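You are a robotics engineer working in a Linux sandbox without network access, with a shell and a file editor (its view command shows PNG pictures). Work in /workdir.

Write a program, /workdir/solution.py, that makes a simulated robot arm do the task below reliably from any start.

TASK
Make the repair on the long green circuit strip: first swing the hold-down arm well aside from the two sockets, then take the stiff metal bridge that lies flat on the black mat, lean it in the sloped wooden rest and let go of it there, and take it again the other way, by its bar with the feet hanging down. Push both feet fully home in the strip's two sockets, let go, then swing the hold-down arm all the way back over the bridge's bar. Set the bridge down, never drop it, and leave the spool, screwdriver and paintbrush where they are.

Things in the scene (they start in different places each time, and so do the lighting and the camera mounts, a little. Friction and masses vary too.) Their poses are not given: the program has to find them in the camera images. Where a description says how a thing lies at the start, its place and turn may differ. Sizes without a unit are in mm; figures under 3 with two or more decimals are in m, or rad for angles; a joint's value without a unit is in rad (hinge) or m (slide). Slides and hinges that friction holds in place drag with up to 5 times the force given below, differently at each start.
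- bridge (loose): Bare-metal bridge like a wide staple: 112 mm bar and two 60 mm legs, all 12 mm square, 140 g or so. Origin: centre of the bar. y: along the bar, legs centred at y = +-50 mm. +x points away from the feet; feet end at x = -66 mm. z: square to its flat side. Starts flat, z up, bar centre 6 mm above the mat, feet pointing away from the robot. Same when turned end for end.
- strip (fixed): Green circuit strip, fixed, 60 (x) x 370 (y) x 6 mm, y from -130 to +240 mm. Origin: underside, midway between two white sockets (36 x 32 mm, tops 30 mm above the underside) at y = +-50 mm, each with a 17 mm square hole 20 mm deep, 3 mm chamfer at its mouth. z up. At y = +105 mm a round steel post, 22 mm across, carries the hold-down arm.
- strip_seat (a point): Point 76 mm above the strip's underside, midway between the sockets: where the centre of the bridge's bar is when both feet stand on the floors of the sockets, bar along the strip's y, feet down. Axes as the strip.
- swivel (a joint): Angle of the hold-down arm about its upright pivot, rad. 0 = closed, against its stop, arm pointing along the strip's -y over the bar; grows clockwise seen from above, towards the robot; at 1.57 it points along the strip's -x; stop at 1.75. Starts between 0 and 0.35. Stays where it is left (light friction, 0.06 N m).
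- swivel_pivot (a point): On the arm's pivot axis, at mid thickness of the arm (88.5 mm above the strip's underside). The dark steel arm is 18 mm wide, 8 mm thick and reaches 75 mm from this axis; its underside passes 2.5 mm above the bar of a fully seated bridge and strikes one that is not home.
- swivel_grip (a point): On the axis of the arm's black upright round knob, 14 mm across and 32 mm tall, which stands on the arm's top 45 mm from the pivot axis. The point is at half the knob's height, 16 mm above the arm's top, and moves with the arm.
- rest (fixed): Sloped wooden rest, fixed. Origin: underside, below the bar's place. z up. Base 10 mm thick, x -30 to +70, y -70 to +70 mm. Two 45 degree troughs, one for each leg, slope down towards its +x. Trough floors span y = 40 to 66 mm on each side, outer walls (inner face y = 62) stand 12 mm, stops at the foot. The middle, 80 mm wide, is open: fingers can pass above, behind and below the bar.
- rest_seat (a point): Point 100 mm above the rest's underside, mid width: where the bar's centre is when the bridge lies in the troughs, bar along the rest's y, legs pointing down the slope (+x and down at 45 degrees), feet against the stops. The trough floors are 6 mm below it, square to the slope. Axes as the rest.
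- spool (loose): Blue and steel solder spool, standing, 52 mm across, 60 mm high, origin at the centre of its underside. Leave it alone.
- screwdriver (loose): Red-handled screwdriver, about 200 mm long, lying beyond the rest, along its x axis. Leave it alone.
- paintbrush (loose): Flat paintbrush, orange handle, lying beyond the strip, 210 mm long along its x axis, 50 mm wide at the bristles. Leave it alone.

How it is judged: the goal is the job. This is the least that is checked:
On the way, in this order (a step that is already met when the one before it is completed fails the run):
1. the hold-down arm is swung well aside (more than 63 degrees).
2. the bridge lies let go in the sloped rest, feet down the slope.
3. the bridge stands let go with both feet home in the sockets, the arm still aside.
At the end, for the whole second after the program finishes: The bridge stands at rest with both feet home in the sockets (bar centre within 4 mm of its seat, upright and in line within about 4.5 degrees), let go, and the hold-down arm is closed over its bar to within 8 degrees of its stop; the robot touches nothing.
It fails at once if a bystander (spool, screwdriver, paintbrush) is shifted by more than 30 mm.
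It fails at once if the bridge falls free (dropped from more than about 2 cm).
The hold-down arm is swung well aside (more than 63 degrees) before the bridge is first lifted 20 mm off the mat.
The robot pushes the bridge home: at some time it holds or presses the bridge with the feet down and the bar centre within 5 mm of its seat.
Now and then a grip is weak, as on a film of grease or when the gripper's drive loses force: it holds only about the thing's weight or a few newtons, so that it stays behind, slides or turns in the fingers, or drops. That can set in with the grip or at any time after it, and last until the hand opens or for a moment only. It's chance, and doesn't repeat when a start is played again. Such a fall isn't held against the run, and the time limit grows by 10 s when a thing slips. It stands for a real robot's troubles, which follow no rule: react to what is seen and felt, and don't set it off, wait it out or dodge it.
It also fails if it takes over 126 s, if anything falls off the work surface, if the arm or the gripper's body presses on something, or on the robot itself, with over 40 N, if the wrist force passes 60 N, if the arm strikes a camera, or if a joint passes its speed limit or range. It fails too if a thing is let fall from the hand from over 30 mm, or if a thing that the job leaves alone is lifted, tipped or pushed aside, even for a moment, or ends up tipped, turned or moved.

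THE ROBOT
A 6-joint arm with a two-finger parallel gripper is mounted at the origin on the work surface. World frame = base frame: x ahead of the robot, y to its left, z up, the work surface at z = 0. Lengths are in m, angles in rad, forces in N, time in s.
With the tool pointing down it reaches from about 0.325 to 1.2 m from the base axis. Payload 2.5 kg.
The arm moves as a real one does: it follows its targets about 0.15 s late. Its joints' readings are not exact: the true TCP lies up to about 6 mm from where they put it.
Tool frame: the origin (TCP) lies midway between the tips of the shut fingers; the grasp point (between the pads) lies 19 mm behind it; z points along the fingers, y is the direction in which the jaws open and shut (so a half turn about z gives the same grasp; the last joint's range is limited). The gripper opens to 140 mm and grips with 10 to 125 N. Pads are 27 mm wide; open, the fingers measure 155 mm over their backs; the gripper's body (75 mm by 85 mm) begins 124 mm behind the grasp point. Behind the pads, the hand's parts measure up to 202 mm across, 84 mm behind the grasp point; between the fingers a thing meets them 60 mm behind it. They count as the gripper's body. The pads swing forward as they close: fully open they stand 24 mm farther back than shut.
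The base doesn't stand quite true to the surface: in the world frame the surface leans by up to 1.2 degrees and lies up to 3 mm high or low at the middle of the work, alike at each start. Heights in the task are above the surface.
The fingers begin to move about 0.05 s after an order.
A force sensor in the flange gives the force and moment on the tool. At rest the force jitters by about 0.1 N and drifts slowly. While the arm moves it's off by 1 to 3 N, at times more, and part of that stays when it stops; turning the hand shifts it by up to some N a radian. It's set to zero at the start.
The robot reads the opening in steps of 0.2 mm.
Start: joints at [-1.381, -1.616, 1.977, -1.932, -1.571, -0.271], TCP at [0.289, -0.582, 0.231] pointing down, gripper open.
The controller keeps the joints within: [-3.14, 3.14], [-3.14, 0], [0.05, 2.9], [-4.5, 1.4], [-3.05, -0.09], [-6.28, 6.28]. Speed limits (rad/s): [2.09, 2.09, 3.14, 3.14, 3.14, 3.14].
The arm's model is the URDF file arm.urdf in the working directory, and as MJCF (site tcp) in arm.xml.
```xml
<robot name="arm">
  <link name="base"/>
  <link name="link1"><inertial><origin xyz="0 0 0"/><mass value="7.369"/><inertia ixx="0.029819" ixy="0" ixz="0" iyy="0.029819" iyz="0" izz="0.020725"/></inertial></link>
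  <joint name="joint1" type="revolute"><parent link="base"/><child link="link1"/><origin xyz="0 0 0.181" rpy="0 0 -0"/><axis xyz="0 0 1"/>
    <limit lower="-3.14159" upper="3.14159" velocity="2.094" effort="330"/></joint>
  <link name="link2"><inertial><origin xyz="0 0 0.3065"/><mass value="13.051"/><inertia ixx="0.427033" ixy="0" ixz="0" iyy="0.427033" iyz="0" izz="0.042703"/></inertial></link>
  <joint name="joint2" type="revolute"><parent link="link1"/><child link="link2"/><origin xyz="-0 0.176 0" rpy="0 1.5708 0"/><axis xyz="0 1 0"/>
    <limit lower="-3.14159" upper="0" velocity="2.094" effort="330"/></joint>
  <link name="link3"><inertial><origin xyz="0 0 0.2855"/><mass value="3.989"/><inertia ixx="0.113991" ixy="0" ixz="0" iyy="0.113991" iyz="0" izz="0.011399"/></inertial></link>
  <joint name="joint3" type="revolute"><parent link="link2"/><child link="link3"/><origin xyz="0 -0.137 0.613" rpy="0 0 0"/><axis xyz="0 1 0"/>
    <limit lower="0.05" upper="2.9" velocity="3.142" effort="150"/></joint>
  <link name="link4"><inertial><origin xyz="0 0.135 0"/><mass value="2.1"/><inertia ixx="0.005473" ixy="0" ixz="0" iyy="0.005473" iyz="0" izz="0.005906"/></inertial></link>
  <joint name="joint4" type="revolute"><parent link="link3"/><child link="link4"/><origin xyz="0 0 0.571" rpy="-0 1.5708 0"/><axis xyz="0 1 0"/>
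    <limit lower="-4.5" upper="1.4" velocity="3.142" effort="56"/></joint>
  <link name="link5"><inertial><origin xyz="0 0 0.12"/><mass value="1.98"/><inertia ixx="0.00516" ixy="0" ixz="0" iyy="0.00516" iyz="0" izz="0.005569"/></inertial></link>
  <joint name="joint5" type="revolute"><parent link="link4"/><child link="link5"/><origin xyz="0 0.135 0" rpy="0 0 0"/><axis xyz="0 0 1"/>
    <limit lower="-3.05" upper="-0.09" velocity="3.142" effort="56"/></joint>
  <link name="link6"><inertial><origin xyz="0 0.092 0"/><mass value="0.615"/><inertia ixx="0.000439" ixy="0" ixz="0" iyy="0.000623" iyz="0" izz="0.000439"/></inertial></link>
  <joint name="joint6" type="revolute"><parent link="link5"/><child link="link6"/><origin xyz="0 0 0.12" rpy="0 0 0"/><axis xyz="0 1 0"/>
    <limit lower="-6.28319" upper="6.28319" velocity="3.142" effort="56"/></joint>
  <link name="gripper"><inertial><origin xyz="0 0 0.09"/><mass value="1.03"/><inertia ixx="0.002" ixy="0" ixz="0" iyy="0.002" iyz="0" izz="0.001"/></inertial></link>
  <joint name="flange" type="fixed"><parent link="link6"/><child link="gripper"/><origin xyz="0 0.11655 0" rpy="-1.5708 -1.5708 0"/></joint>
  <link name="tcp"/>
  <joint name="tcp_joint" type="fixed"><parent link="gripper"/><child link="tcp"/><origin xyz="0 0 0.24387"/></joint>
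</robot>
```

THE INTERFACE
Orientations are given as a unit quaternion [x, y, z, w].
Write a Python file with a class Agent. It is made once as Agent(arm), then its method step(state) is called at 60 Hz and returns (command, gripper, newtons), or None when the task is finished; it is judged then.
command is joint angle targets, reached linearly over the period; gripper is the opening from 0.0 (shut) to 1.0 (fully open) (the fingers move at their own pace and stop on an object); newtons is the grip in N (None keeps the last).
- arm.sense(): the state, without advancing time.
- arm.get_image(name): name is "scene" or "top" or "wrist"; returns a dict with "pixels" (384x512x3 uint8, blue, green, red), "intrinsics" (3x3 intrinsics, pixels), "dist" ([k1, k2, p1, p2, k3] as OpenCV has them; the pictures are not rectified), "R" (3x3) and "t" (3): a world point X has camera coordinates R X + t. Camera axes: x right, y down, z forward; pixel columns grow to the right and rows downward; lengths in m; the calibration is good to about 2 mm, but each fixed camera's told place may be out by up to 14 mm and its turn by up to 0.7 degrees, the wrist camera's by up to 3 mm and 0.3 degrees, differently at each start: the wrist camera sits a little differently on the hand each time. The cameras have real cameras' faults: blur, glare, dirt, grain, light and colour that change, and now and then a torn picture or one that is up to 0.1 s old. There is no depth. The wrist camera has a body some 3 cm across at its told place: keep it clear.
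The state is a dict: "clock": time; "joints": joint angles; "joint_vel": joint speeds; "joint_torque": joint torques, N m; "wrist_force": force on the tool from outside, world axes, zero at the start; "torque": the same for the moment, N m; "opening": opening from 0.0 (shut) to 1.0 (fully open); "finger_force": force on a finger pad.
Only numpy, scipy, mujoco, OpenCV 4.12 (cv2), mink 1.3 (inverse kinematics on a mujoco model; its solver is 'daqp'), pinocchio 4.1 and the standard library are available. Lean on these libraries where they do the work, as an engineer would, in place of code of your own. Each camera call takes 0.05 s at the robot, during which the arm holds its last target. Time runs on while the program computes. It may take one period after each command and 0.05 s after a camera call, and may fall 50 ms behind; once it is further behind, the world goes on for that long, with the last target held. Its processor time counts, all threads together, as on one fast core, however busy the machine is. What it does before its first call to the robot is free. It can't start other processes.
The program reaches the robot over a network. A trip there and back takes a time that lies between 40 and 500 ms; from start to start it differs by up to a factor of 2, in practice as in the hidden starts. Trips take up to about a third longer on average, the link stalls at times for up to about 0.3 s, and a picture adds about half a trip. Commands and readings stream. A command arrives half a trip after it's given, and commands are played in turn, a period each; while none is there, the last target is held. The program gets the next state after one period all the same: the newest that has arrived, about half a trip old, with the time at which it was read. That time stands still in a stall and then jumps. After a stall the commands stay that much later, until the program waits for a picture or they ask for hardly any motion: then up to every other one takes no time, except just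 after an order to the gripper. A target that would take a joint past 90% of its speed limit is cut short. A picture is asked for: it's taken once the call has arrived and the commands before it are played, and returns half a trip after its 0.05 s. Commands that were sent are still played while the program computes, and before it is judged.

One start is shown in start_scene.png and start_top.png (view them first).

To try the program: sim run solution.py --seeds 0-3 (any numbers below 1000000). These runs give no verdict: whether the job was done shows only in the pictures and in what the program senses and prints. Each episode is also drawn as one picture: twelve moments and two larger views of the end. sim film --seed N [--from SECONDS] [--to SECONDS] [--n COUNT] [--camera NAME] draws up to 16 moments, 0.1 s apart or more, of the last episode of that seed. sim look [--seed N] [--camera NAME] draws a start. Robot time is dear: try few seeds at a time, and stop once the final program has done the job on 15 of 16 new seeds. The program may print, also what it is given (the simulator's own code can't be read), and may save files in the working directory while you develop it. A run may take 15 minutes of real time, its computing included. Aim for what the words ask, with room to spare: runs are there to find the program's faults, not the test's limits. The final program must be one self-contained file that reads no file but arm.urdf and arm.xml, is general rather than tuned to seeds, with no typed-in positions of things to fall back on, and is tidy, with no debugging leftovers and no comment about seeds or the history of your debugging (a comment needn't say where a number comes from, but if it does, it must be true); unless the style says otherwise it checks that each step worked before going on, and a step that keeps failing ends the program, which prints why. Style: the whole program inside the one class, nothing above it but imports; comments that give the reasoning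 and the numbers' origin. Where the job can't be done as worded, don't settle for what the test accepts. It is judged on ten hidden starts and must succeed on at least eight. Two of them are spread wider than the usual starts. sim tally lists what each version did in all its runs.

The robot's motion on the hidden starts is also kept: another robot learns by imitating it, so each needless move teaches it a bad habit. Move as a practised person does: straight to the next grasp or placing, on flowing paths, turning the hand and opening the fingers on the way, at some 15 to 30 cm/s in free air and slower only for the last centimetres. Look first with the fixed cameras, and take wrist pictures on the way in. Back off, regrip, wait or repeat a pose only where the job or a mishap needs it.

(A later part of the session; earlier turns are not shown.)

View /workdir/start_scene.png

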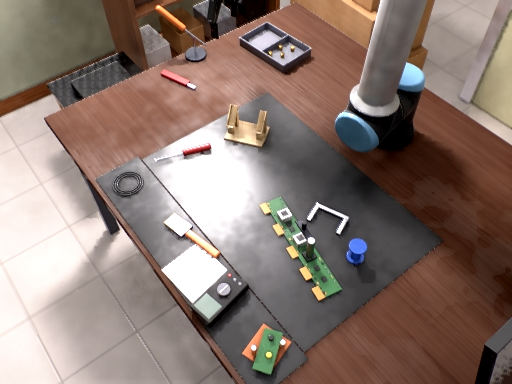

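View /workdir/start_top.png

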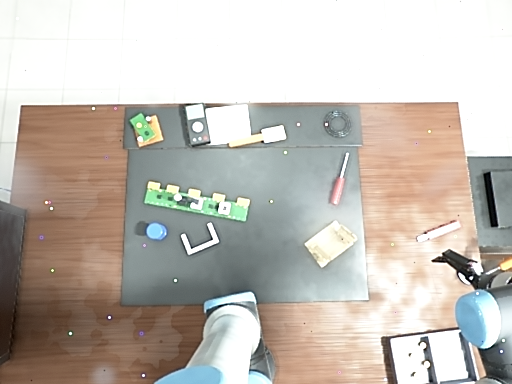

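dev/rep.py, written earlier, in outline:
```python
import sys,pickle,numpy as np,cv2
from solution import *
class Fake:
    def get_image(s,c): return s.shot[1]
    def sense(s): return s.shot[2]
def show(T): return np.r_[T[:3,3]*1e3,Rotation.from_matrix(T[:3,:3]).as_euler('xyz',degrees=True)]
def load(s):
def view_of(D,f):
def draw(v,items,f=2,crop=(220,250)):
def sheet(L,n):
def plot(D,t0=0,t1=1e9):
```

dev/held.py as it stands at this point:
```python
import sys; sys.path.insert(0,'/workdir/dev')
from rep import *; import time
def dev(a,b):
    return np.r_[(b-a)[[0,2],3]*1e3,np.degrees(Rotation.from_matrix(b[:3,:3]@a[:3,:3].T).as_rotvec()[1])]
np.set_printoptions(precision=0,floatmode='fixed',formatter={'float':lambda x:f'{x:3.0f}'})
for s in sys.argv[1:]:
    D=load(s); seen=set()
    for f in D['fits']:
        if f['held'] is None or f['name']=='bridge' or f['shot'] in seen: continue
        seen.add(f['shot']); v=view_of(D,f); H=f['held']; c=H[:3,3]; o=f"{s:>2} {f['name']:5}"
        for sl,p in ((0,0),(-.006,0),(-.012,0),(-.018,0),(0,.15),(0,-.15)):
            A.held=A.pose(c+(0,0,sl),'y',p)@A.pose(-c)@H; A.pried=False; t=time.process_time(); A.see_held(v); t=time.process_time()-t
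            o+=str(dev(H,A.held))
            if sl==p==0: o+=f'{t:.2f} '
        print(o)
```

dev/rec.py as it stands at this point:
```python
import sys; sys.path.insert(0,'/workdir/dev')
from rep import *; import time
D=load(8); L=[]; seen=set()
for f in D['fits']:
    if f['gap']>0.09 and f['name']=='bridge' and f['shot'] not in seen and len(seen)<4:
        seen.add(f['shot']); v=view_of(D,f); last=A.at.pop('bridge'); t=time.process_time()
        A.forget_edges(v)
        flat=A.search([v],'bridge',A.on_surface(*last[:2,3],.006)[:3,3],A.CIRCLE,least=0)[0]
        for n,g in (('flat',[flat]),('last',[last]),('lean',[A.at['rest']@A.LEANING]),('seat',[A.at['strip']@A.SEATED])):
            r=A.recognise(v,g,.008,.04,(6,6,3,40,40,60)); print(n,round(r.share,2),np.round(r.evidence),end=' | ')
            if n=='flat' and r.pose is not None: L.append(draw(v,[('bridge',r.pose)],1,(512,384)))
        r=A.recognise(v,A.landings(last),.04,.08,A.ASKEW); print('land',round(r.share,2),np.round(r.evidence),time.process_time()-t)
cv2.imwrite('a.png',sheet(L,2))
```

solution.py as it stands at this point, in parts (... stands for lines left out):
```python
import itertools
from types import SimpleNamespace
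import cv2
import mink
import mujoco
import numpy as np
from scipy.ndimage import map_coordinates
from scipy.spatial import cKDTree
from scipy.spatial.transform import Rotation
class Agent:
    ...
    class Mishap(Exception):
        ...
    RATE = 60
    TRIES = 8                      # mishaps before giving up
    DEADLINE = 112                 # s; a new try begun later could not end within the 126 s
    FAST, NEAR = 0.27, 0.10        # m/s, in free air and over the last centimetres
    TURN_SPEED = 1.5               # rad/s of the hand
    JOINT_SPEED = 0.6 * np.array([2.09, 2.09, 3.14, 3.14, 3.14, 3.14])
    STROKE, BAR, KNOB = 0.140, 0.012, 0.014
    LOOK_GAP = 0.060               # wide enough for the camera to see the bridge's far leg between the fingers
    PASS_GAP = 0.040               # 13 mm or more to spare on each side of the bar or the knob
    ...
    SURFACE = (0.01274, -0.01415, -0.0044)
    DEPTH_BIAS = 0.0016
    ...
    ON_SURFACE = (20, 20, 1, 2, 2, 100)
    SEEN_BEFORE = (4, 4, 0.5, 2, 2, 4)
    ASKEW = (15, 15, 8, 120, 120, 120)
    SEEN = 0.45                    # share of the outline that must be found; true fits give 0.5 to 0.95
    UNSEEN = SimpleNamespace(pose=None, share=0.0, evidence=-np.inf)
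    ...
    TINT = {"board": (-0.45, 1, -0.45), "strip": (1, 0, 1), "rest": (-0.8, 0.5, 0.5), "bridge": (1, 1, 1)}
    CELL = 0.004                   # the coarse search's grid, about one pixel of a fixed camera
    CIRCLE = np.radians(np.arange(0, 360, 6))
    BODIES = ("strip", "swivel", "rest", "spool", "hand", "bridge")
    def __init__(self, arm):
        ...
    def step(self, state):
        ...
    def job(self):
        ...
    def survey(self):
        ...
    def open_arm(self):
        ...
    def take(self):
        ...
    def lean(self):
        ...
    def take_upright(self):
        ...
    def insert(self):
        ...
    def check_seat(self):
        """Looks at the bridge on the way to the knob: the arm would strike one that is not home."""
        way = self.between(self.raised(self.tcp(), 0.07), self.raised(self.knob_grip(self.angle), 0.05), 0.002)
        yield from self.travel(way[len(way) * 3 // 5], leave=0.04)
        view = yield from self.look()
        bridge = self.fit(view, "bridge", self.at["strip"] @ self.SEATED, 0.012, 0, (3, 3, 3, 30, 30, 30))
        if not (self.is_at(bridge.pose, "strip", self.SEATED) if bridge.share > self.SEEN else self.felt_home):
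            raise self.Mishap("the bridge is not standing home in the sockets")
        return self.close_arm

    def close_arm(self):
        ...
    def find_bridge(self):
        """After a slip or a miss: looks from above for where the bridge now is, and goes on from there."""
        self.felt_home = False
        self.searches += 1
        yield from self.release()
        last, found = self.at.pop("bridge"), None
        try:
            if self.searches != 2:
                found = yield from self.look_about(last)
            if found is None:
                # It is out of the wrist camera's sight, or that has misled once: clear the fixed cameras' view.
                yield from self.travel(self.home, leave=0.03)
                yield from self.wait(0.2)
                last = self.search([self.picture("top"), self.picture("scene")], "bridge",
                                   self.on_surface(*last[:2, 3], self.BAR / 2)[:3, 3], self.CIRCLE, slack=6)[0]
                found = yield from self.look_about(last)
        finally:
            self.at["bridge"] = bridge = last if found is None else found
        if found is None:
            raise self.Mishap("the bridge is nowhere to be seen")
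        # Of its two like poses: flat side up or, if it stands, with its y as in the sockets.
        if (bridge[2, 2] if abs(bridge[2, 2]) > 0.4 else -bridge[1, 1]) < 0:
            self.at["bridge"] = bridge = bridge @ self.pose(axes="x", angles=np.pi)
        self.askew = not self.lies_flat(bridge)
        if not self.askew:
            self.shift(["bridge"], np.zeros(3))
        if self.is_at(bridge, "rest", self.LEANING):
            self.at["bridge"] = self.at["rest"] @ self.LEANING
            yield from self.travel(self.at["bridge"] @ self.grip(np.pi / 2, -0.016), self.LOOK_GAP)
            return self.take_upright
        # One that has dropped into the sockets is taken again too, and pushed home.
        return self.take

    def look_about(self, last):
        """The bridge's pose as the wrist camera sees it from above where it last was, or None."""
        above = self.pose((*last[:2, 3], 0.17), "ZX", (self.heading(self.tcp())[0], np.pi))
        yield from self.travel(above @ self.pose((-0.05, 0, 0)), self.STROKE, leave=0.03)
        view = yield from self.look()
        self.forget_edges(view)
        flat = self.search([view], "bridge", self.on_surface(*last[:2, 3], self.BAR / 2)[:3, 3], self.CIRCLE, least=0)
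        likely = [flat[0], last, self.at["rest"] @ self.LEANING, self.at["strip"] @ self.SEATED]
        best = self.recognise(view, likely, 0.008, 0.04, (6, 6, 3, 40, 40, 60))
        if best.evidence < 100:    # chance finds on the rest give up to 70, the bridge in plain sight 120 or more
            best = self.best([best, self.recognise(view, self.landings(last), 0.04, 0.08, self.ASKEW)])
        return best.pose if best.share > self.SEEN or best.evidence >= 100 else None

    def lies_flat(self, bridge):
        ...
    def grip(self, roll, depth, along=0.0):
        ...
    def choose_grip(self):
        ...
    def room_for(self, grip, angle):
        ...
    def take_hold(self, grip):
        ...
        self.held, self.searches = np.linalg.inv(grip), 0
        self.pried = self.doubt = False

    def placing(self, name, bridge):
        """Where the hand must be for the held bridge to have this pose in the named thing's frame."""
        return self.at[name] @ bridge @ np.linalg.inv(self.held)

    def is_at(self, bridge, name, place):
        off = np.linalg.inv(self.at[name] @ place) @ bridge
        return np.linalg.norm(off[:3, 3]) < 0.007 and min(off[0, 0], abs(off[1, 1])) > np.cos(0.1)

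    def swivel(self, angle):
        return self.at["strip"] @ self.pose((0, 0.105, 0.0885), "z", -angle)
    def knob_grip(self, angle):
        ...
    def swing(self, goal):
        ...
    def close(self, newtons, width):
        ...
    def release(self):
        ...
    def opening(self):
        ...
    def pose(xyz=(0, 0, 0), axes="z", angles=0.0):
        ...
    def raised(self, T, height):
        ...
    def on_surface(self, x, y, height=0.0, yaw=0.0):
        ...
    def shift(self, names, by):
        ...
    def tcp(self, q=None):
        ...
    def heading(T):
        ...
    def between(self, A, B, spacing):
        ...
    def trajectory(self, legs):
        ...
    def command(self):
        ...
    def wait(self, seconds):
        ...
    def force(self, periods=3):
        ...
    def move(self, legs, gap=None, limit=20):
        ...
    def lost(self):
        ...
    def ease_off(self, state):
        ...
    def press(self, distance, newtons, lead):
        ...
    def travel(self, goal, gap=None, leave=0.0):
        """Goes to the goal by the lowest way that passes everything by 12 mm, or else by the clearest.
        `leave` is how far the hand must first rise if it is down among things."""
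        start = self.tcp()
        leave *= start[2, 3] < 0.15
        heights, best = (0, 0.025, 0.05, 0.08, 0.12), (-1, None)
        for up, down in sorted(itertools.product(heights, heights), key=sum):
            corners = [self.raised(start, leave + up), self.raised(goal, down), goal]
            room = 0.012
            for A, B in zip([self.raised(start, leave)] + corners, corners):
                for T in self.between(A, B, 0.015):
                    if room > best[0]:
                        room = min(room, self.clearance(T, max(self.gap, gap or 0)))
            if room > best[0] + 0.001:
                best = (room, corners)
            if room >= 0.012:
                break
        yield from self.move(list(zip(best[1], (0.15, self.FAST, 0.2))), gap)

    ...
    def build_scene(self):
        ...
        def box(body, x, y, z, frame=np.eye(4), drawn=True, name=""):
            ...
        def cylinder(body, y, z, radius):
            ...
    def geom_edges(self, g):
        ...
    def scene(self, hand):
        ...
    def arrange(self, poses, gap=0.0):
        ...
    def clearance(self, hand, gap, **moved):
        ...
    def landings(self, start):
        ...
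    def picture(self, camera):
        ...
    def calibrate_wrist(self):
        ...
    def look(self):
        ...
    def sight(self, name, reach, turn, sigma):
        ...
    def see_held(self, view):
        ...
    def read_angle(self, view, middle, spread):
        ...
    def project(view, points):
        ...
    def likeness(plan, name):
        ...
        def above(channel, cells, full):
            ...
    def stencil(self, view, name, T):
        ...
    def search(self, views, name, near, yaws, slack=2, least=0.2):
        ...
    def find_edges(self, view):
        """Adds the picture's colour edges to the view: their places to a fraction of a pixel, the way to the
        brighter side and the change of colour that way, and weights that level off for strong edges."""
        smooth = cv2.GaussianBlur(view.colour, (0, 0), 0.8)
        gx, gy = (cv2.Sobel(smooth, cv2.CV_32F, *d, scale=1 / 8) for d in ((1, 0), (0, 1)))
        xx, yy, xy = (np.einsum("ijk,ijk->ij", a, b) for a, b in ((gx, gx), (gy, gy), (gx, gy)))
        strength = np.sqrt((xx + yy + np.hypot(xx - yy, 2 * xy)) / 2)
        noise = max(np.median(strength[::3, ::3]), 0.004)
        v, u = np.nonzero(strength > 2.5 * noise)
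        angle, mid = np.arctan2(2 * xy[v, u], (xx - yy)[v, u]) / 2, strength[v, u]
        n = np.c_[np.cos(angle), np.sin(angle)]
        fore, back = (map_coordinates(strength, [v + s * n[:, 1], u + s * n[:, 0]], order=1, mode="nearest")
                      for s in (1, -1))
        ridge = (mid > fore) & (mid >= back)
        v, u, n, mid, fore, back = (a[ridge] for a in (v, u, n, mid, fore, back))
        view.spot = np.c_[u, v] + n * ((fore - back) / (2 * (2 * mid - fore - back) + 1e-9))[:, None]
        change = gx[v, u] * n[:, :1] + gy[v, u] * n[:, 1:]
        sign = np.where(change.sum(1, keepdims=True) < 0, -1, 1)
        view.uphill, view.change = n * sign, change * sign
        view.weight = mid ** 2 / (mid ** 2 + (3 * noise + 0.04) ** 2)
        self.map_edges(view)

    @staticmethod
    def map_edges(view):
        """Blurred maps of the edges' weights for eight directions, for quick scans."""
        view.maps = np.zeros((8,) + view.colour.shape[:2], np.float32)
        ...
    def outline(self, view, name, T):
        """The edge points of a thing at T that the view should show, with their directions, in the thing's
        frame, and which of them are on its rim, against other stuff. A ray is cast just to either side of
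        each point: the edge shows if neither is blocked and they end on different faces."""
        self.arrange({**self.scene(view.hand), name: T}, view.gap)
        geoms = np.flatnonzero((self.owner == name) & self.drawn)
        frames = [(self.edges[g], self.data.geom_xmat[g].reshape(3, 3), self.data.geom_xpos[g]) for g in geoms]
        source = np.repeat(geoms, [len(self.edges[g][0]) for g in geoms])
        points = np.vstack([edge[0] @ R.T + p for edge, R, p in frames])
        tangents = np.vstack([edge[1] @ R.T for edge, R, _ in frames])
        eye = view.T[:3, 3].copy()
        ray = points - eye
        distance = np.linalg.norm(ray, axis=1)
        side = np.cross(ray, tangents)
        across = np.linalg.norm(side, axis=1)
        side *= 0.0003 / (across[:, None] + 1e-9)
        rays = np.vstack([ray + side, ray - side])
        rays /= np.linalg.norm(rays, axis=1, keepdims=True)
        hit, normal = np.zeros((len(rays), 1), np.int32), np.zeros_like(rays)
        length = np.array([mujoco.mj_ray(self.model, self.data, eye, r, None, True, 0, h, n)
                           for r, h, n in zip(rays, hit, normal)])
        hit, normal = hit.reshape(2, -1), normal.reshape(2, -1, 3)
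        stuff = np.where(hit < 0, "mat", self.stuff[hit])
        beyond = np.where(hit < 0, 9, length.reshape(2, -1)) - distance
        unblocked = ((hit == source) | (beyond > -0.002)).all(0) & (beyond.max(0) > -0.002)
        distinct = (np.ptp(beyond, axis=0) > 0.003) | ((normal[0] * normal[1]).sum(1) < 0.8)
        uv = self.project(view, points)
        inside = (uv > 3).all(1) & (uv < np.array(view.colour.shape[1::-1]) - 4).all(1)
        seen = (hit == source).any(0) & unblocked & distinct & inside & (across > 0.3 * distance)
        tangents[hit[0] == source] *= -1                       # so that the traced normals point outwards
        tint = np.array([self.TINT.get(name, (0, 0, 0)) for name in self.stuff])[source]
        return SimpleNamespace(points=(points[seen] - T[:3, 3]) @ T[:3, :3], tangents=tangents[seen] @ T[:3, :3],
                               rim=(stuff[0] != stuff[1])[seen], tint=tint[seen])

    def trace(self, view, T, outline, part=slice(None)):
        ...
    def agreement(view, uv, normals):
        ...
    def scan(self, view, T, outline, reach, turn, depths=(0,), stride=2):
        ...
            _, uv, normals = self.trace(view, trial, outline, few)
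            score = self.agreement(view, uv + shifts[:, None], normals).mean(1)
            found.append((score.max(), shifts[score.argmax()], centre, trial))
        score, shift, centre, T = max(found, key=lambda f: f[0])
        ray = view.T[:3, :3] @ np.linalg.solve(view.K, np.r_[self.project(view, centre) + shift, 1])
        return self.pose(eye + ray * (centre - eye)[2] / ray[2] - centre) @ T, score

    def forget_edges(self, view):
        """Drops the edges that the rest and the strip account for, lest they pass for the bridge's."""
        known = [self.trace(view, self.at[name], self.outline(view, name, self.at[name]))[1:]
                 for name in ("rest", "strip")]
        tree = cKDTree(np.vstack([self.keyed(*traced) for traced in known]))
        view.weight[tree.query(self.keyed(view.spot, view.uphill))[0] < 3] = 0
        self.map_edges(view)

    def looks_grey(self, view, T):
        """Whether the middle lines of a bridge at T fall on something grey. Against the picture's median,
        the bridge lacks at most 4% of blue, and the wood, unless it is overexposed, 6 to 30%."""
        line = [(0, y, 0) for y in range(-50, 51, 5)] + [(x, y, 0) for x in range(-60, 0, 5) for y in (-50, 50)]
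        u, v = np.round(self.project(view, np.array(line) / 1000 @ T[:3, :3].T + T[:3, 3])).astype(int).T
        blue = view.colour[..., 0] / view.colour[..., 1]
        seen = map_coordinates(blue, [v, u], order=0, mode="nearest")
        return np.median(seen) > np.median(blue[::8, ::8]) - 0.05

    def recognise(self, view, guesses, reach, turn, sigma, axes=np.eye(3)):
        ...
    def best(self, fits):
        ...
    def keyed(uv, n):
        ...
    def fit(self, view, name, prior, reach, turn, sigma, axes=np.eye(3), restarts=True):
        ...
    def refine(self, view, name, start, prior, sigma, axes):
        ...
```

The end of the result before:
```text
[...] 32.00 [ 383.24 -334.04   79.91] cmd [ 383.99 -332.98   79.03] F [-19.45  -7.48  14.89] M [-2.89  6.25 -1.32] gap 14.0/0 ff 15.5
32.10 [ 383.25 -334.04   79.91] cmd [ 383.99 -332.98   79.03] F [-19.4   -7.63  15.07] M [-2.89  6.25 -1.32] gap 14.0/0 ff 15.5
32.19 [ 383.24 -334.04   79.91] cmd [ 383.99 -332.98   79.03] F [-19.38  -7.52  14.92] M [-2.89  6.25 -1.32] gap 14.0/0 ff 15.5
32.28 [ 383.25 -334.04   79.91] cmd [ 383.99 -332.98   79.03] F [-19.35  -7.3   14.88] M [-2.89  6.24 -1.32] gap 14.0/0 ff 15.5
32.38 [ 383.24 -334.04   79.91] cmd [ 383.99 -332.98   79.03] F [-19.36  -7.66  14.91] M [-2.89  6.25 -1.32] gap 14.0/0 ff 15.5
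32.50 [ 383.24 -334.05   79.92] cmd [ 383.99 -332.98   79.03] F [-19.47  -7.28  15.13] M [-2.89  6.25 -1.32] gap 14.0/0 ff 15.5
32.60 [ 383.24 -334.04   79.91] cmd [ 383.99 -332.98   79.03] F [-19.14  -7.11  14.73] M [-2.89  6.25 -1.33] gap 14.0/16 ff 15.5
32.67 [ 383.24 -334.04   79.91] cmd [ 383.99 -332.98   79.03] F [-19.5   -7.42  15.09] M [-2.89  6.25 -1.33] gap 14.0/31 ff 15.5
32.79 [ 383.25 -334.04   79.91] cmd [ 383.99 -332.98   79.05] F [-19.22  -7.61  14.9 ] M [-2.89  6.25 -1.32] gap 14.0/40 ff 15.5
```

```bash
cd /workdir && python - <<'E'
s=open('solution.py').read()
def rep(a,b):
    global s
    assert s.count(a)==1,(s.count(a),a); s=s.replace(a,b)
rep("        self.forget_edges(view)\n","")
rep(s[s.index('    def forget_edges'):s.index('    def looks_grey')],"")
rep('''        self.map_edges(view)

    @staticmethod
    def map_edges(view):
        """Blurred maps of the edges' weights for eight directions, for quick scans."""
''','''        # Blurred maps of the weights for eight directions, for quick scans.
''')
rep('''        `leave` is how far the hand must first rise if it is down among things."""
        start = self.tcp()
        leave *= start[2, 3] < 0.15
''','''        `leave` is how far the hand must first withdraw if it is down among things: straight up with the
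        bridge, and otherwise backwards along its fingers, which then hook nothing."""
        start = self.tcp()
        leave *= start[2, 3] < 0.15
        start = start @ self.pose((0, 0, -leave)) if self.held is None else self.raised(start, leave)
''')
rep('''            corners = [self.raised(start, leave + up), self.raised(goal, down), goal]
''','''            corners = [start, self.raised(start, up), self.raised(goal, down), goal]
''')
rep("zip([self.raised(start, leave)] + corners, corners)","itertools.pairwise(corners)")
rep("(0.15, self.FAST, 0.2))), gap)","(0.15, 0.15, self.FAST, 0.2))), gap)")
rep('''    def is_at(self, bridge, name, place):''','''    def is_at(self, bridge, name, place, within):''')
rep("np.linalg.norm(off[:3, 3]) < 0.007 and","np.linalg.norm(off[:3, 3]) < within and")
rep('if self.is_at(bridge, "rest", self.LEANING):','if self.is_at(bridge, "rest", self.LEANING, 0.013):    # the troughs leave it 6 mm of play')
rep('''        if not (self.is_at(bridge.pose, "strip", self.SEATED) if bridge.share > self.SEEN else self.felt_home):''','''        if not (self.is_at(bridge.pose, "strip", self.SEATED, 0.007) if bridge.share > self.SEEN else self.felt_home):''')
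rep("self.STROKE, leave=0.03)","self.STROKE, leave=0.04)")
rep("self.travel(self.home, leave=0.03)","self.travel(self.home, leave=0.04)")
open('solution.py','w').write(s)
E
python -V; cat > dev/rec.py <<'E'
import sys; sys.path.insert(0,'/workdir/dev')
from rep import *; import time
L=[]
for s in sys.argv[1:]:
  D=load(s); seen=set()
  for f in D['fits']:
    if f['gap']>0.09 and f['name']=='bridge' and f['shot'] not in seen and len(seen)<3:
        seen.add(f['shot']); v=view_of(D,f); A.at.pop('bridge',None); t=time.process_time()
        last=[g for g in D['fits'] if g['shot']<f['shot'] and g['name']=='bridge' and g['gap']<.09][-1]['T'].copy(); last[:2,3]=(f['hand']@[.05,0,0,1])[:2]
        flat=A.search([v],'bridge',A.on_surface(*last[:2,3],.006)[:3,3],A.CIRCLE,least=0)[0]; R=[]; print(s,end=' ')
        for n,g in (('flat',[flat]),('last',[last]),('lean',[A.at['rest']@A.LEANING]),('seat',[A.at['strip']@A.SEATED])):
            r=A.recognise(v,g,.008,.04,(6,6,3,40,40,60)); print(n,round(r.share,2),np.round(r.evidence),end=' | '); R.append(r)
        r=A.recognise(v,A.landings(last),.04,.08,A.ASKEW); print('land',round(r.share,2),np.round(r.evidence),round(time.process_time()-t,1)); R.append(r)
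        L.append(draw(v,[('bridge',A.best(R).pose)],1,(400,300)))
cv2.imwrite('a.png',sheet(L,4))
E
python dev/rec.py 8 12 13 16 17 19 21
```

View /workdir/a.png

```text
Python 3.13.15
8 flat 0.61 147.0 | last 0.0 -inf | lean 0.0 -inf | seat 0.0 -inf | land 0.52 48.0 2.2
8 flat 0.6 146.0 | last 0.0 -inf | lean 0.0 -inf | seat 0.0 -inf | land 0.64 67.0 2.1
8 flat 0.51 134.0 | last 0.0 -inf | lean 0.0 -inf | seat 0.0 -inf | land 0.36 33.0 2.1
12 flat 0.46 122.0 | last 0.0 -inf | lean 0.0 -inf | seat 0.0 -inf | land 0.0 -inf 1.9
13 flat 0.88 190.0 | last 0.15 -72.0 | lean 0.0 -inf | seat 0.37 -2.0 | land 0.49 71.0 1.7
16 flat 0.79 172.0 | last 0.14 -62.0 | lean 0.0 -inf | seat 0.31 -6.0 | land 0.0 -inf 0.9
16 flat 0.77 186.0 | last 0.6 88.0 | lean 0.0 -inf | seat 0.29 -12.0 | land 0.0 -inf 0.9
17 flat 0.74 174.0 | last 0.15 -71.0 | lean 0.0 -inf | seat 0.0 -inf | land 0.35 9.0 0.9
19 flat 0.52 132.0 | last 0.47 23.0 | lean 0.0 -inf | seat 0.5 15.0 | land 0.69 151.0 1.9
19 flat 0.72 193.0 | last 0.53 79.0 | lean 0.0 -inf | seat 0.43 -2.0 | land 0.75 191.0 1.1
21 flat 0.28 -9.0 | last 0.0 -inf | lean 0.38 59.0 | seat 0.0 -inf | land 0.39 78.0 1.8
21 flat 0.73 166.0 | last 0.0 -inf | lean 0.0 -inf | seat 0.0 -inf | land 0.6 26.0 1.6
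```

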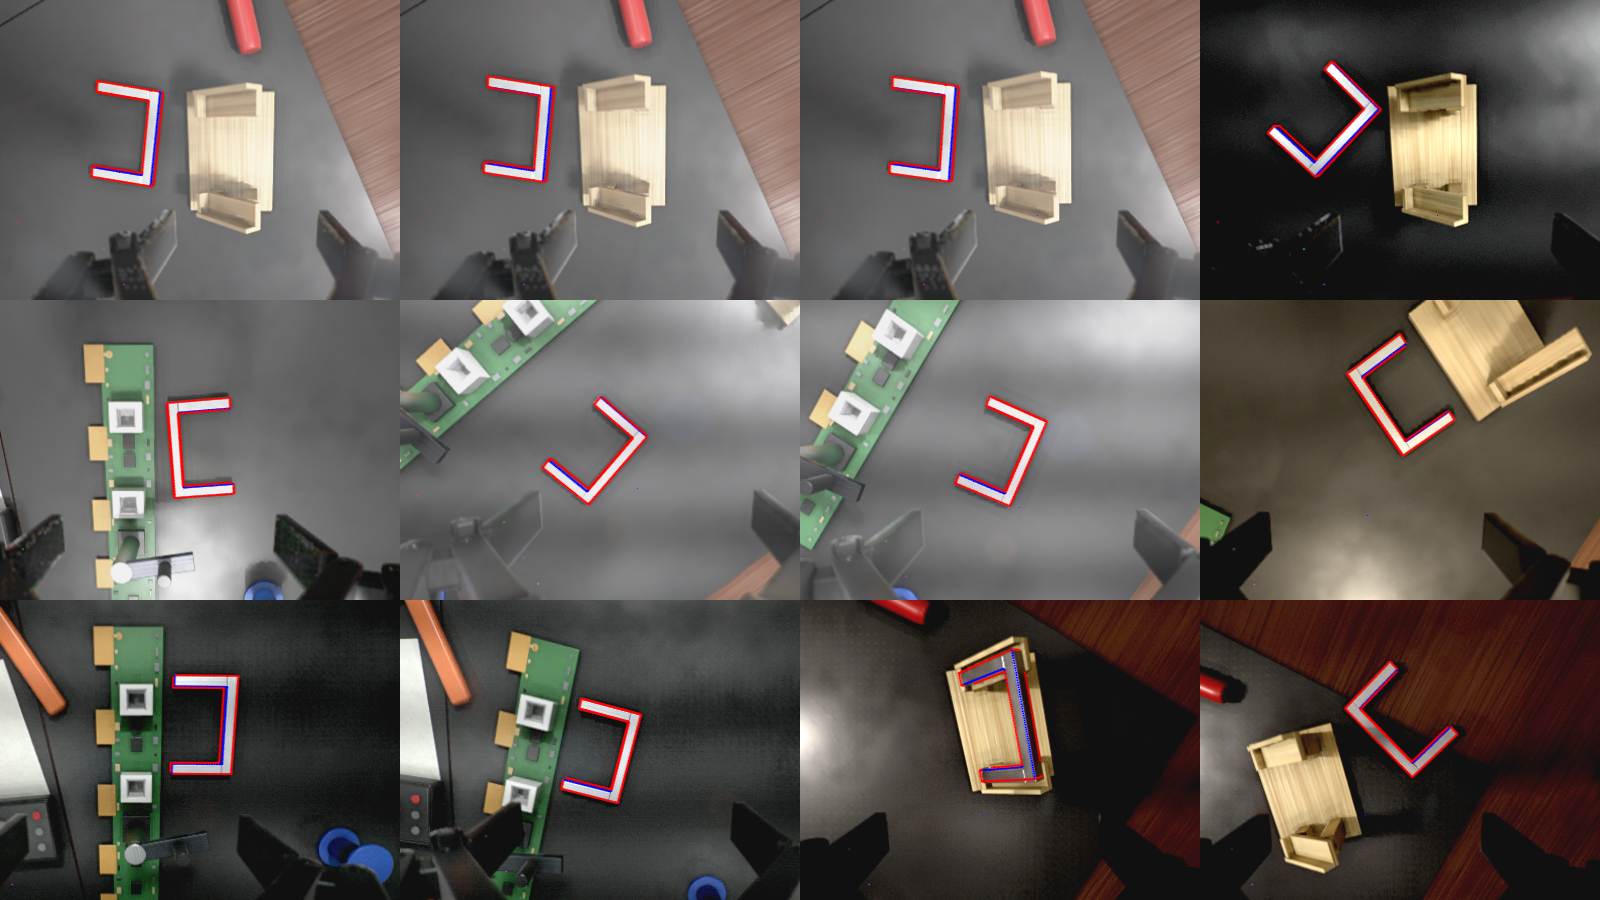

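```bash
cd /workdir && python - <<'E'
s=open('solution.py').read()
def rep(a,b):
    global s
    assert s.count(a)==1,(s.count(a),a); s=s.replace(a,b)
rep('''        view = yield from self.look()
        flat = self.search(''','''        view = yield from self.look()
        rest = self.fit(view, "rest", self.at["rest"], 0.008, 0, (4, 4, 1.5, 2, 2, 4))
        if rest.evidence > 100:
            self.at["rest"] = rest.pose
        flat = self.search(''')
open('solution.py','w').write(s)
s=open('dev/rec.py').read()
s=s.replace("        flat=A.search","        r=A.fit(v,'rest',A.at['rest'],.008,0,(4,4,1.5,2,2,4)); print('rest',np.round(r.evidence),r.pose is not None and show(np.linalg.inv(A.at['rest'])@r.pose)[:3],end=' ')\n        if r.evidence>100: A.at['rest']=r.pose\n        flat=A.search").replace("1,(400,300)","2,(200,200)")
open('dev/rec.py','w').write(s)
E
python dev/rec.py 8 12 17 21
```

View /workdir/a.png

```text
rest 276.0 [ 0.8 -0.1  1. ] 8 flat 0.61 147.0 | last 0.0 -inf | lean 0.0 -inf | seat 0.0 -inf | land 0.57 58.0 2.2
rest 264.0 [ 0.8 -0.   1. ] 8 flat 0.6 146.0 | last 0.0 -inf | lean 0.0 -inf | seat 0.0 -inf | land 0.47 37.0 2.1
rest 247.0 [ 0.8 -0.   0.9] 8 flat 0.51 134.0 | last 0.0 -inf | lean 0.0 -inf | seat 0.0 -inf | land 0.65 66.0 2.2
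rest 208.0 [-3.5  3.3  2.3] 12 flat 0.46 122.0 | last 0.0 -inf | lean 0.0 -inf | seat 0.0 -inf | land 0.23 -33.0 1.9
rest 146.0 [ 1.4  0.2 -0.7] 17 flat 0.74 174.0 | last 0.15 -71.0 | lean 0.0 -inf | seat 0.0 -inf | land 0.35 9.0 0.9
rest 302.0 [3.5 0.1 1. ] 21 flat 0.28 -9.0 | last 0.0 -inf | lean 0.27 42.0 | seat 0.0 -inf | land 0.45 79.0 1.9
rest 268.0 [ 3.8  0.3 -0.6] 21 flat 0.73 166.0 | last 0.0 -inf | lean 0.0 -inf | seat 0.0 -inf | land 0.65 46.0 1.6
```

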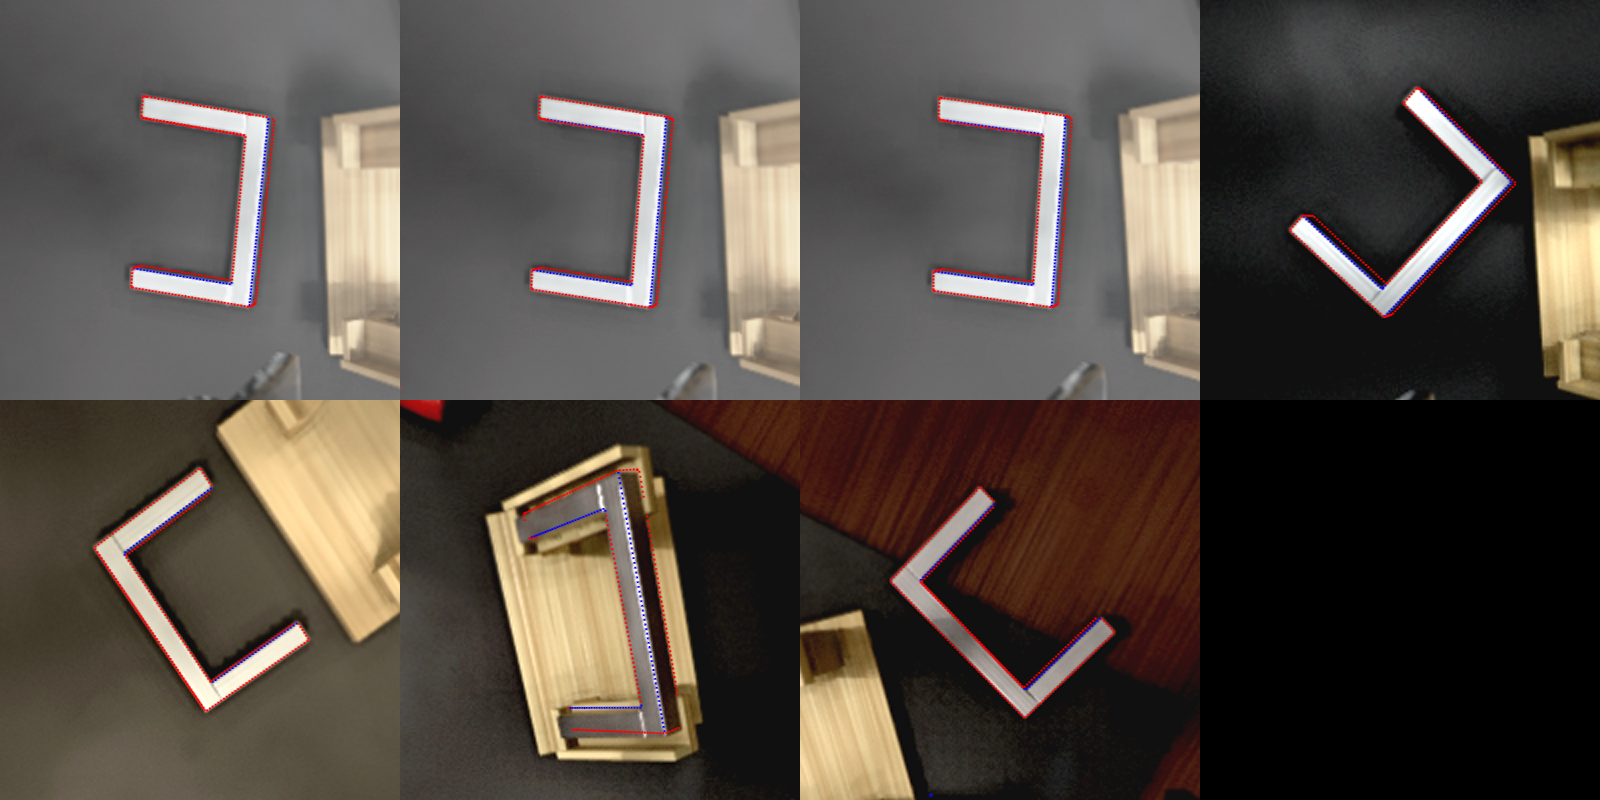

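```bash
cd /workdir && python - <<'E'
s=open('solution.py').read()
def rep(a,b):
    global s
    assert s.count(a)==1,(s.count(a),a); s=s.replace(a,b)
rep('''        return SimpleNamespace(points=(points[seen]''','''        if name == "bridge":
            tint[(stuff == "rest").any(0)] = 0                 # it may be brighter or darker than the wood
        return SimpleNamespace(points=(points[seen]''')
open('solution.py','w').write(s)
E
python dev/rec.py 8 21; python dev/held.py 0 1 2 3 4 5 6 7 8 9 10 11 12 13 14 15 16 17 18 19 20 21| grep rest | cut -c1-70
```

View /workdir/a.png

```text
rest 276.0 [ 0.8 -0.1  1. ] 8 flat 0.61 147.0 | last 0.0 -inf | lean 0.0 -inf | seat 0.0 -inf | land 0.57 58.0 2.1
rest 264.0 [ 0.8 -0.   1. ] 8 flat 0.6 146.0 | last 0.0 -inf | lean 0.0 -inf | seat 0.0 -inf | land 0.47 37.0 2.1
rest 247.0 [ 0.8 -0.   0.9] 8 flat 0.51 134.0 | last 0.0 -inf | lean 0.0 -inf | seat 0.0 -inf | land 0.65 66.0 2.1
rest 302.0 [3.5 0.1 1. ] 21 flat 0.28 -9.0 | last 0.0 -inf | lean 0.72 144.0 | seat 0.0 -inf | land 0.71 138.0 1.8
rest 268.0 [ 3.8  0.3 -0.6] 21 flat 0.73 166.0 | last 0.0 -inf | lean 0.0 -inf | seat 0.0 -inf | land 0.37 38.0 1.5
 0 rest [ -0  -1  -0]0.08 [ -0  -3   0][  0 -12  -9][ -0  -1  -0][ -1 
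 1 rest [ -0  -1  -0]0.08 [  0  -2   0][ -0  -1  -0][ -0  -1  -0][ -0 
 2 rest [ -0   0  -0]0.08 [ -0   1  -0][ -0   1  -0][ -0   1  -0][ -0 
 3 rest [  1  -1  -1]0.08 [  1  -5   1][  1  -1  -1][  1  -1  -1][  1 
 4 rest [ -0   0  -0]0.08 [ -0  -5  -0][  0 -12   0][  1 -18   0][  2 
 5 rest [ -0  -1   1]0.08 [ -0  -2   1][ -0  -1   1][ -0  -1   1][  1 
 6 rest [  0  -1  -0]0.07 [  1  -5   0][  0 -12   0][  0  -1  -0][ -0 
 7 rest [  1  -1   0]0.08 [  1  -3   0][  1  -3   0][  1  -3   0][  1 
 8 rest [  0   1   0]0.08 [  0   1   0][  0   1   0][  0   1   0][  0 
 9 rest [ -0  -1  -0]0.08 [  0  -4   1][ -0  -1  -0][ -0  -1  -0][ -1 
10 rest [ -0  -1   0]0.07 [  1  -4   1][ -1   0   0][ -1   0   0][ -0 
11 rest [  0   1   0]0.08 [  1  -5  -0][ -0   3   0][ -0   3   0][  0 
12 rest [  1  -1  -1]0.08 [  1  -4   0][  1   2   0][  1   2   0][  0 
13 rest [ -0  -1  -0]0.07 [  0  -2   0][ -0  -1  -0][ -0  -1  -0][ -0 
13 rest [ -0  -1  -0]0.07 [ -0  -3   0][ -0  -2   0][ -0  -2   0][ -0 
14 rest [  0   0   0]0.08 [  1  -5  -0][  0   0   0][  0   0   0][ -0 
15 rest [  1  -1   0]0.08 [  1  -3   0][  1  -2   0][  1  -2   0][  1 
15 rest [  0   0   0]0.09 [  0  -6   0][  0 -12   0][  0 -18   0][  0 
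16 rest [ -0   0   0]0.08 [  0  -5  -0][  1 -12  -0][ -0  -2   0][  2 
17 rest [ -0  -0  -0]0.10 [  1  -5   1][  0  -2   0][  2 -18   1][  2 
17 rest [ -0   1   1]0.10 [ -1   3  -0][ -1   3  -0][ -1   3  -0][  2 
18 rest [  1  -1  -0]0.09 [  1  -4   0][  0   2  -0][  0   2  -0][  3 
19 rest [  1  -0  -0]0.09 [  1   1  -1][  1   1  -1][  1   1  -1][  1 
19 rest [ -0  -1  -0]0.08 [  1  -5   1][ -0   1  -0][ -0   1  -0][ -1 
20 rest [ -0   0   0]0.08 [  0  -5  -0][ -0   2   0][ -0   2   0][  2 
21 rest [  0  -1  -1]0.08 [  1  -4   0][  0   4   0][  0   4   0][  3 
21 rest [ -0  -1  -0]0.09 [  0  -4   0][ -0   4   0][ -0   4   0][ -0
```

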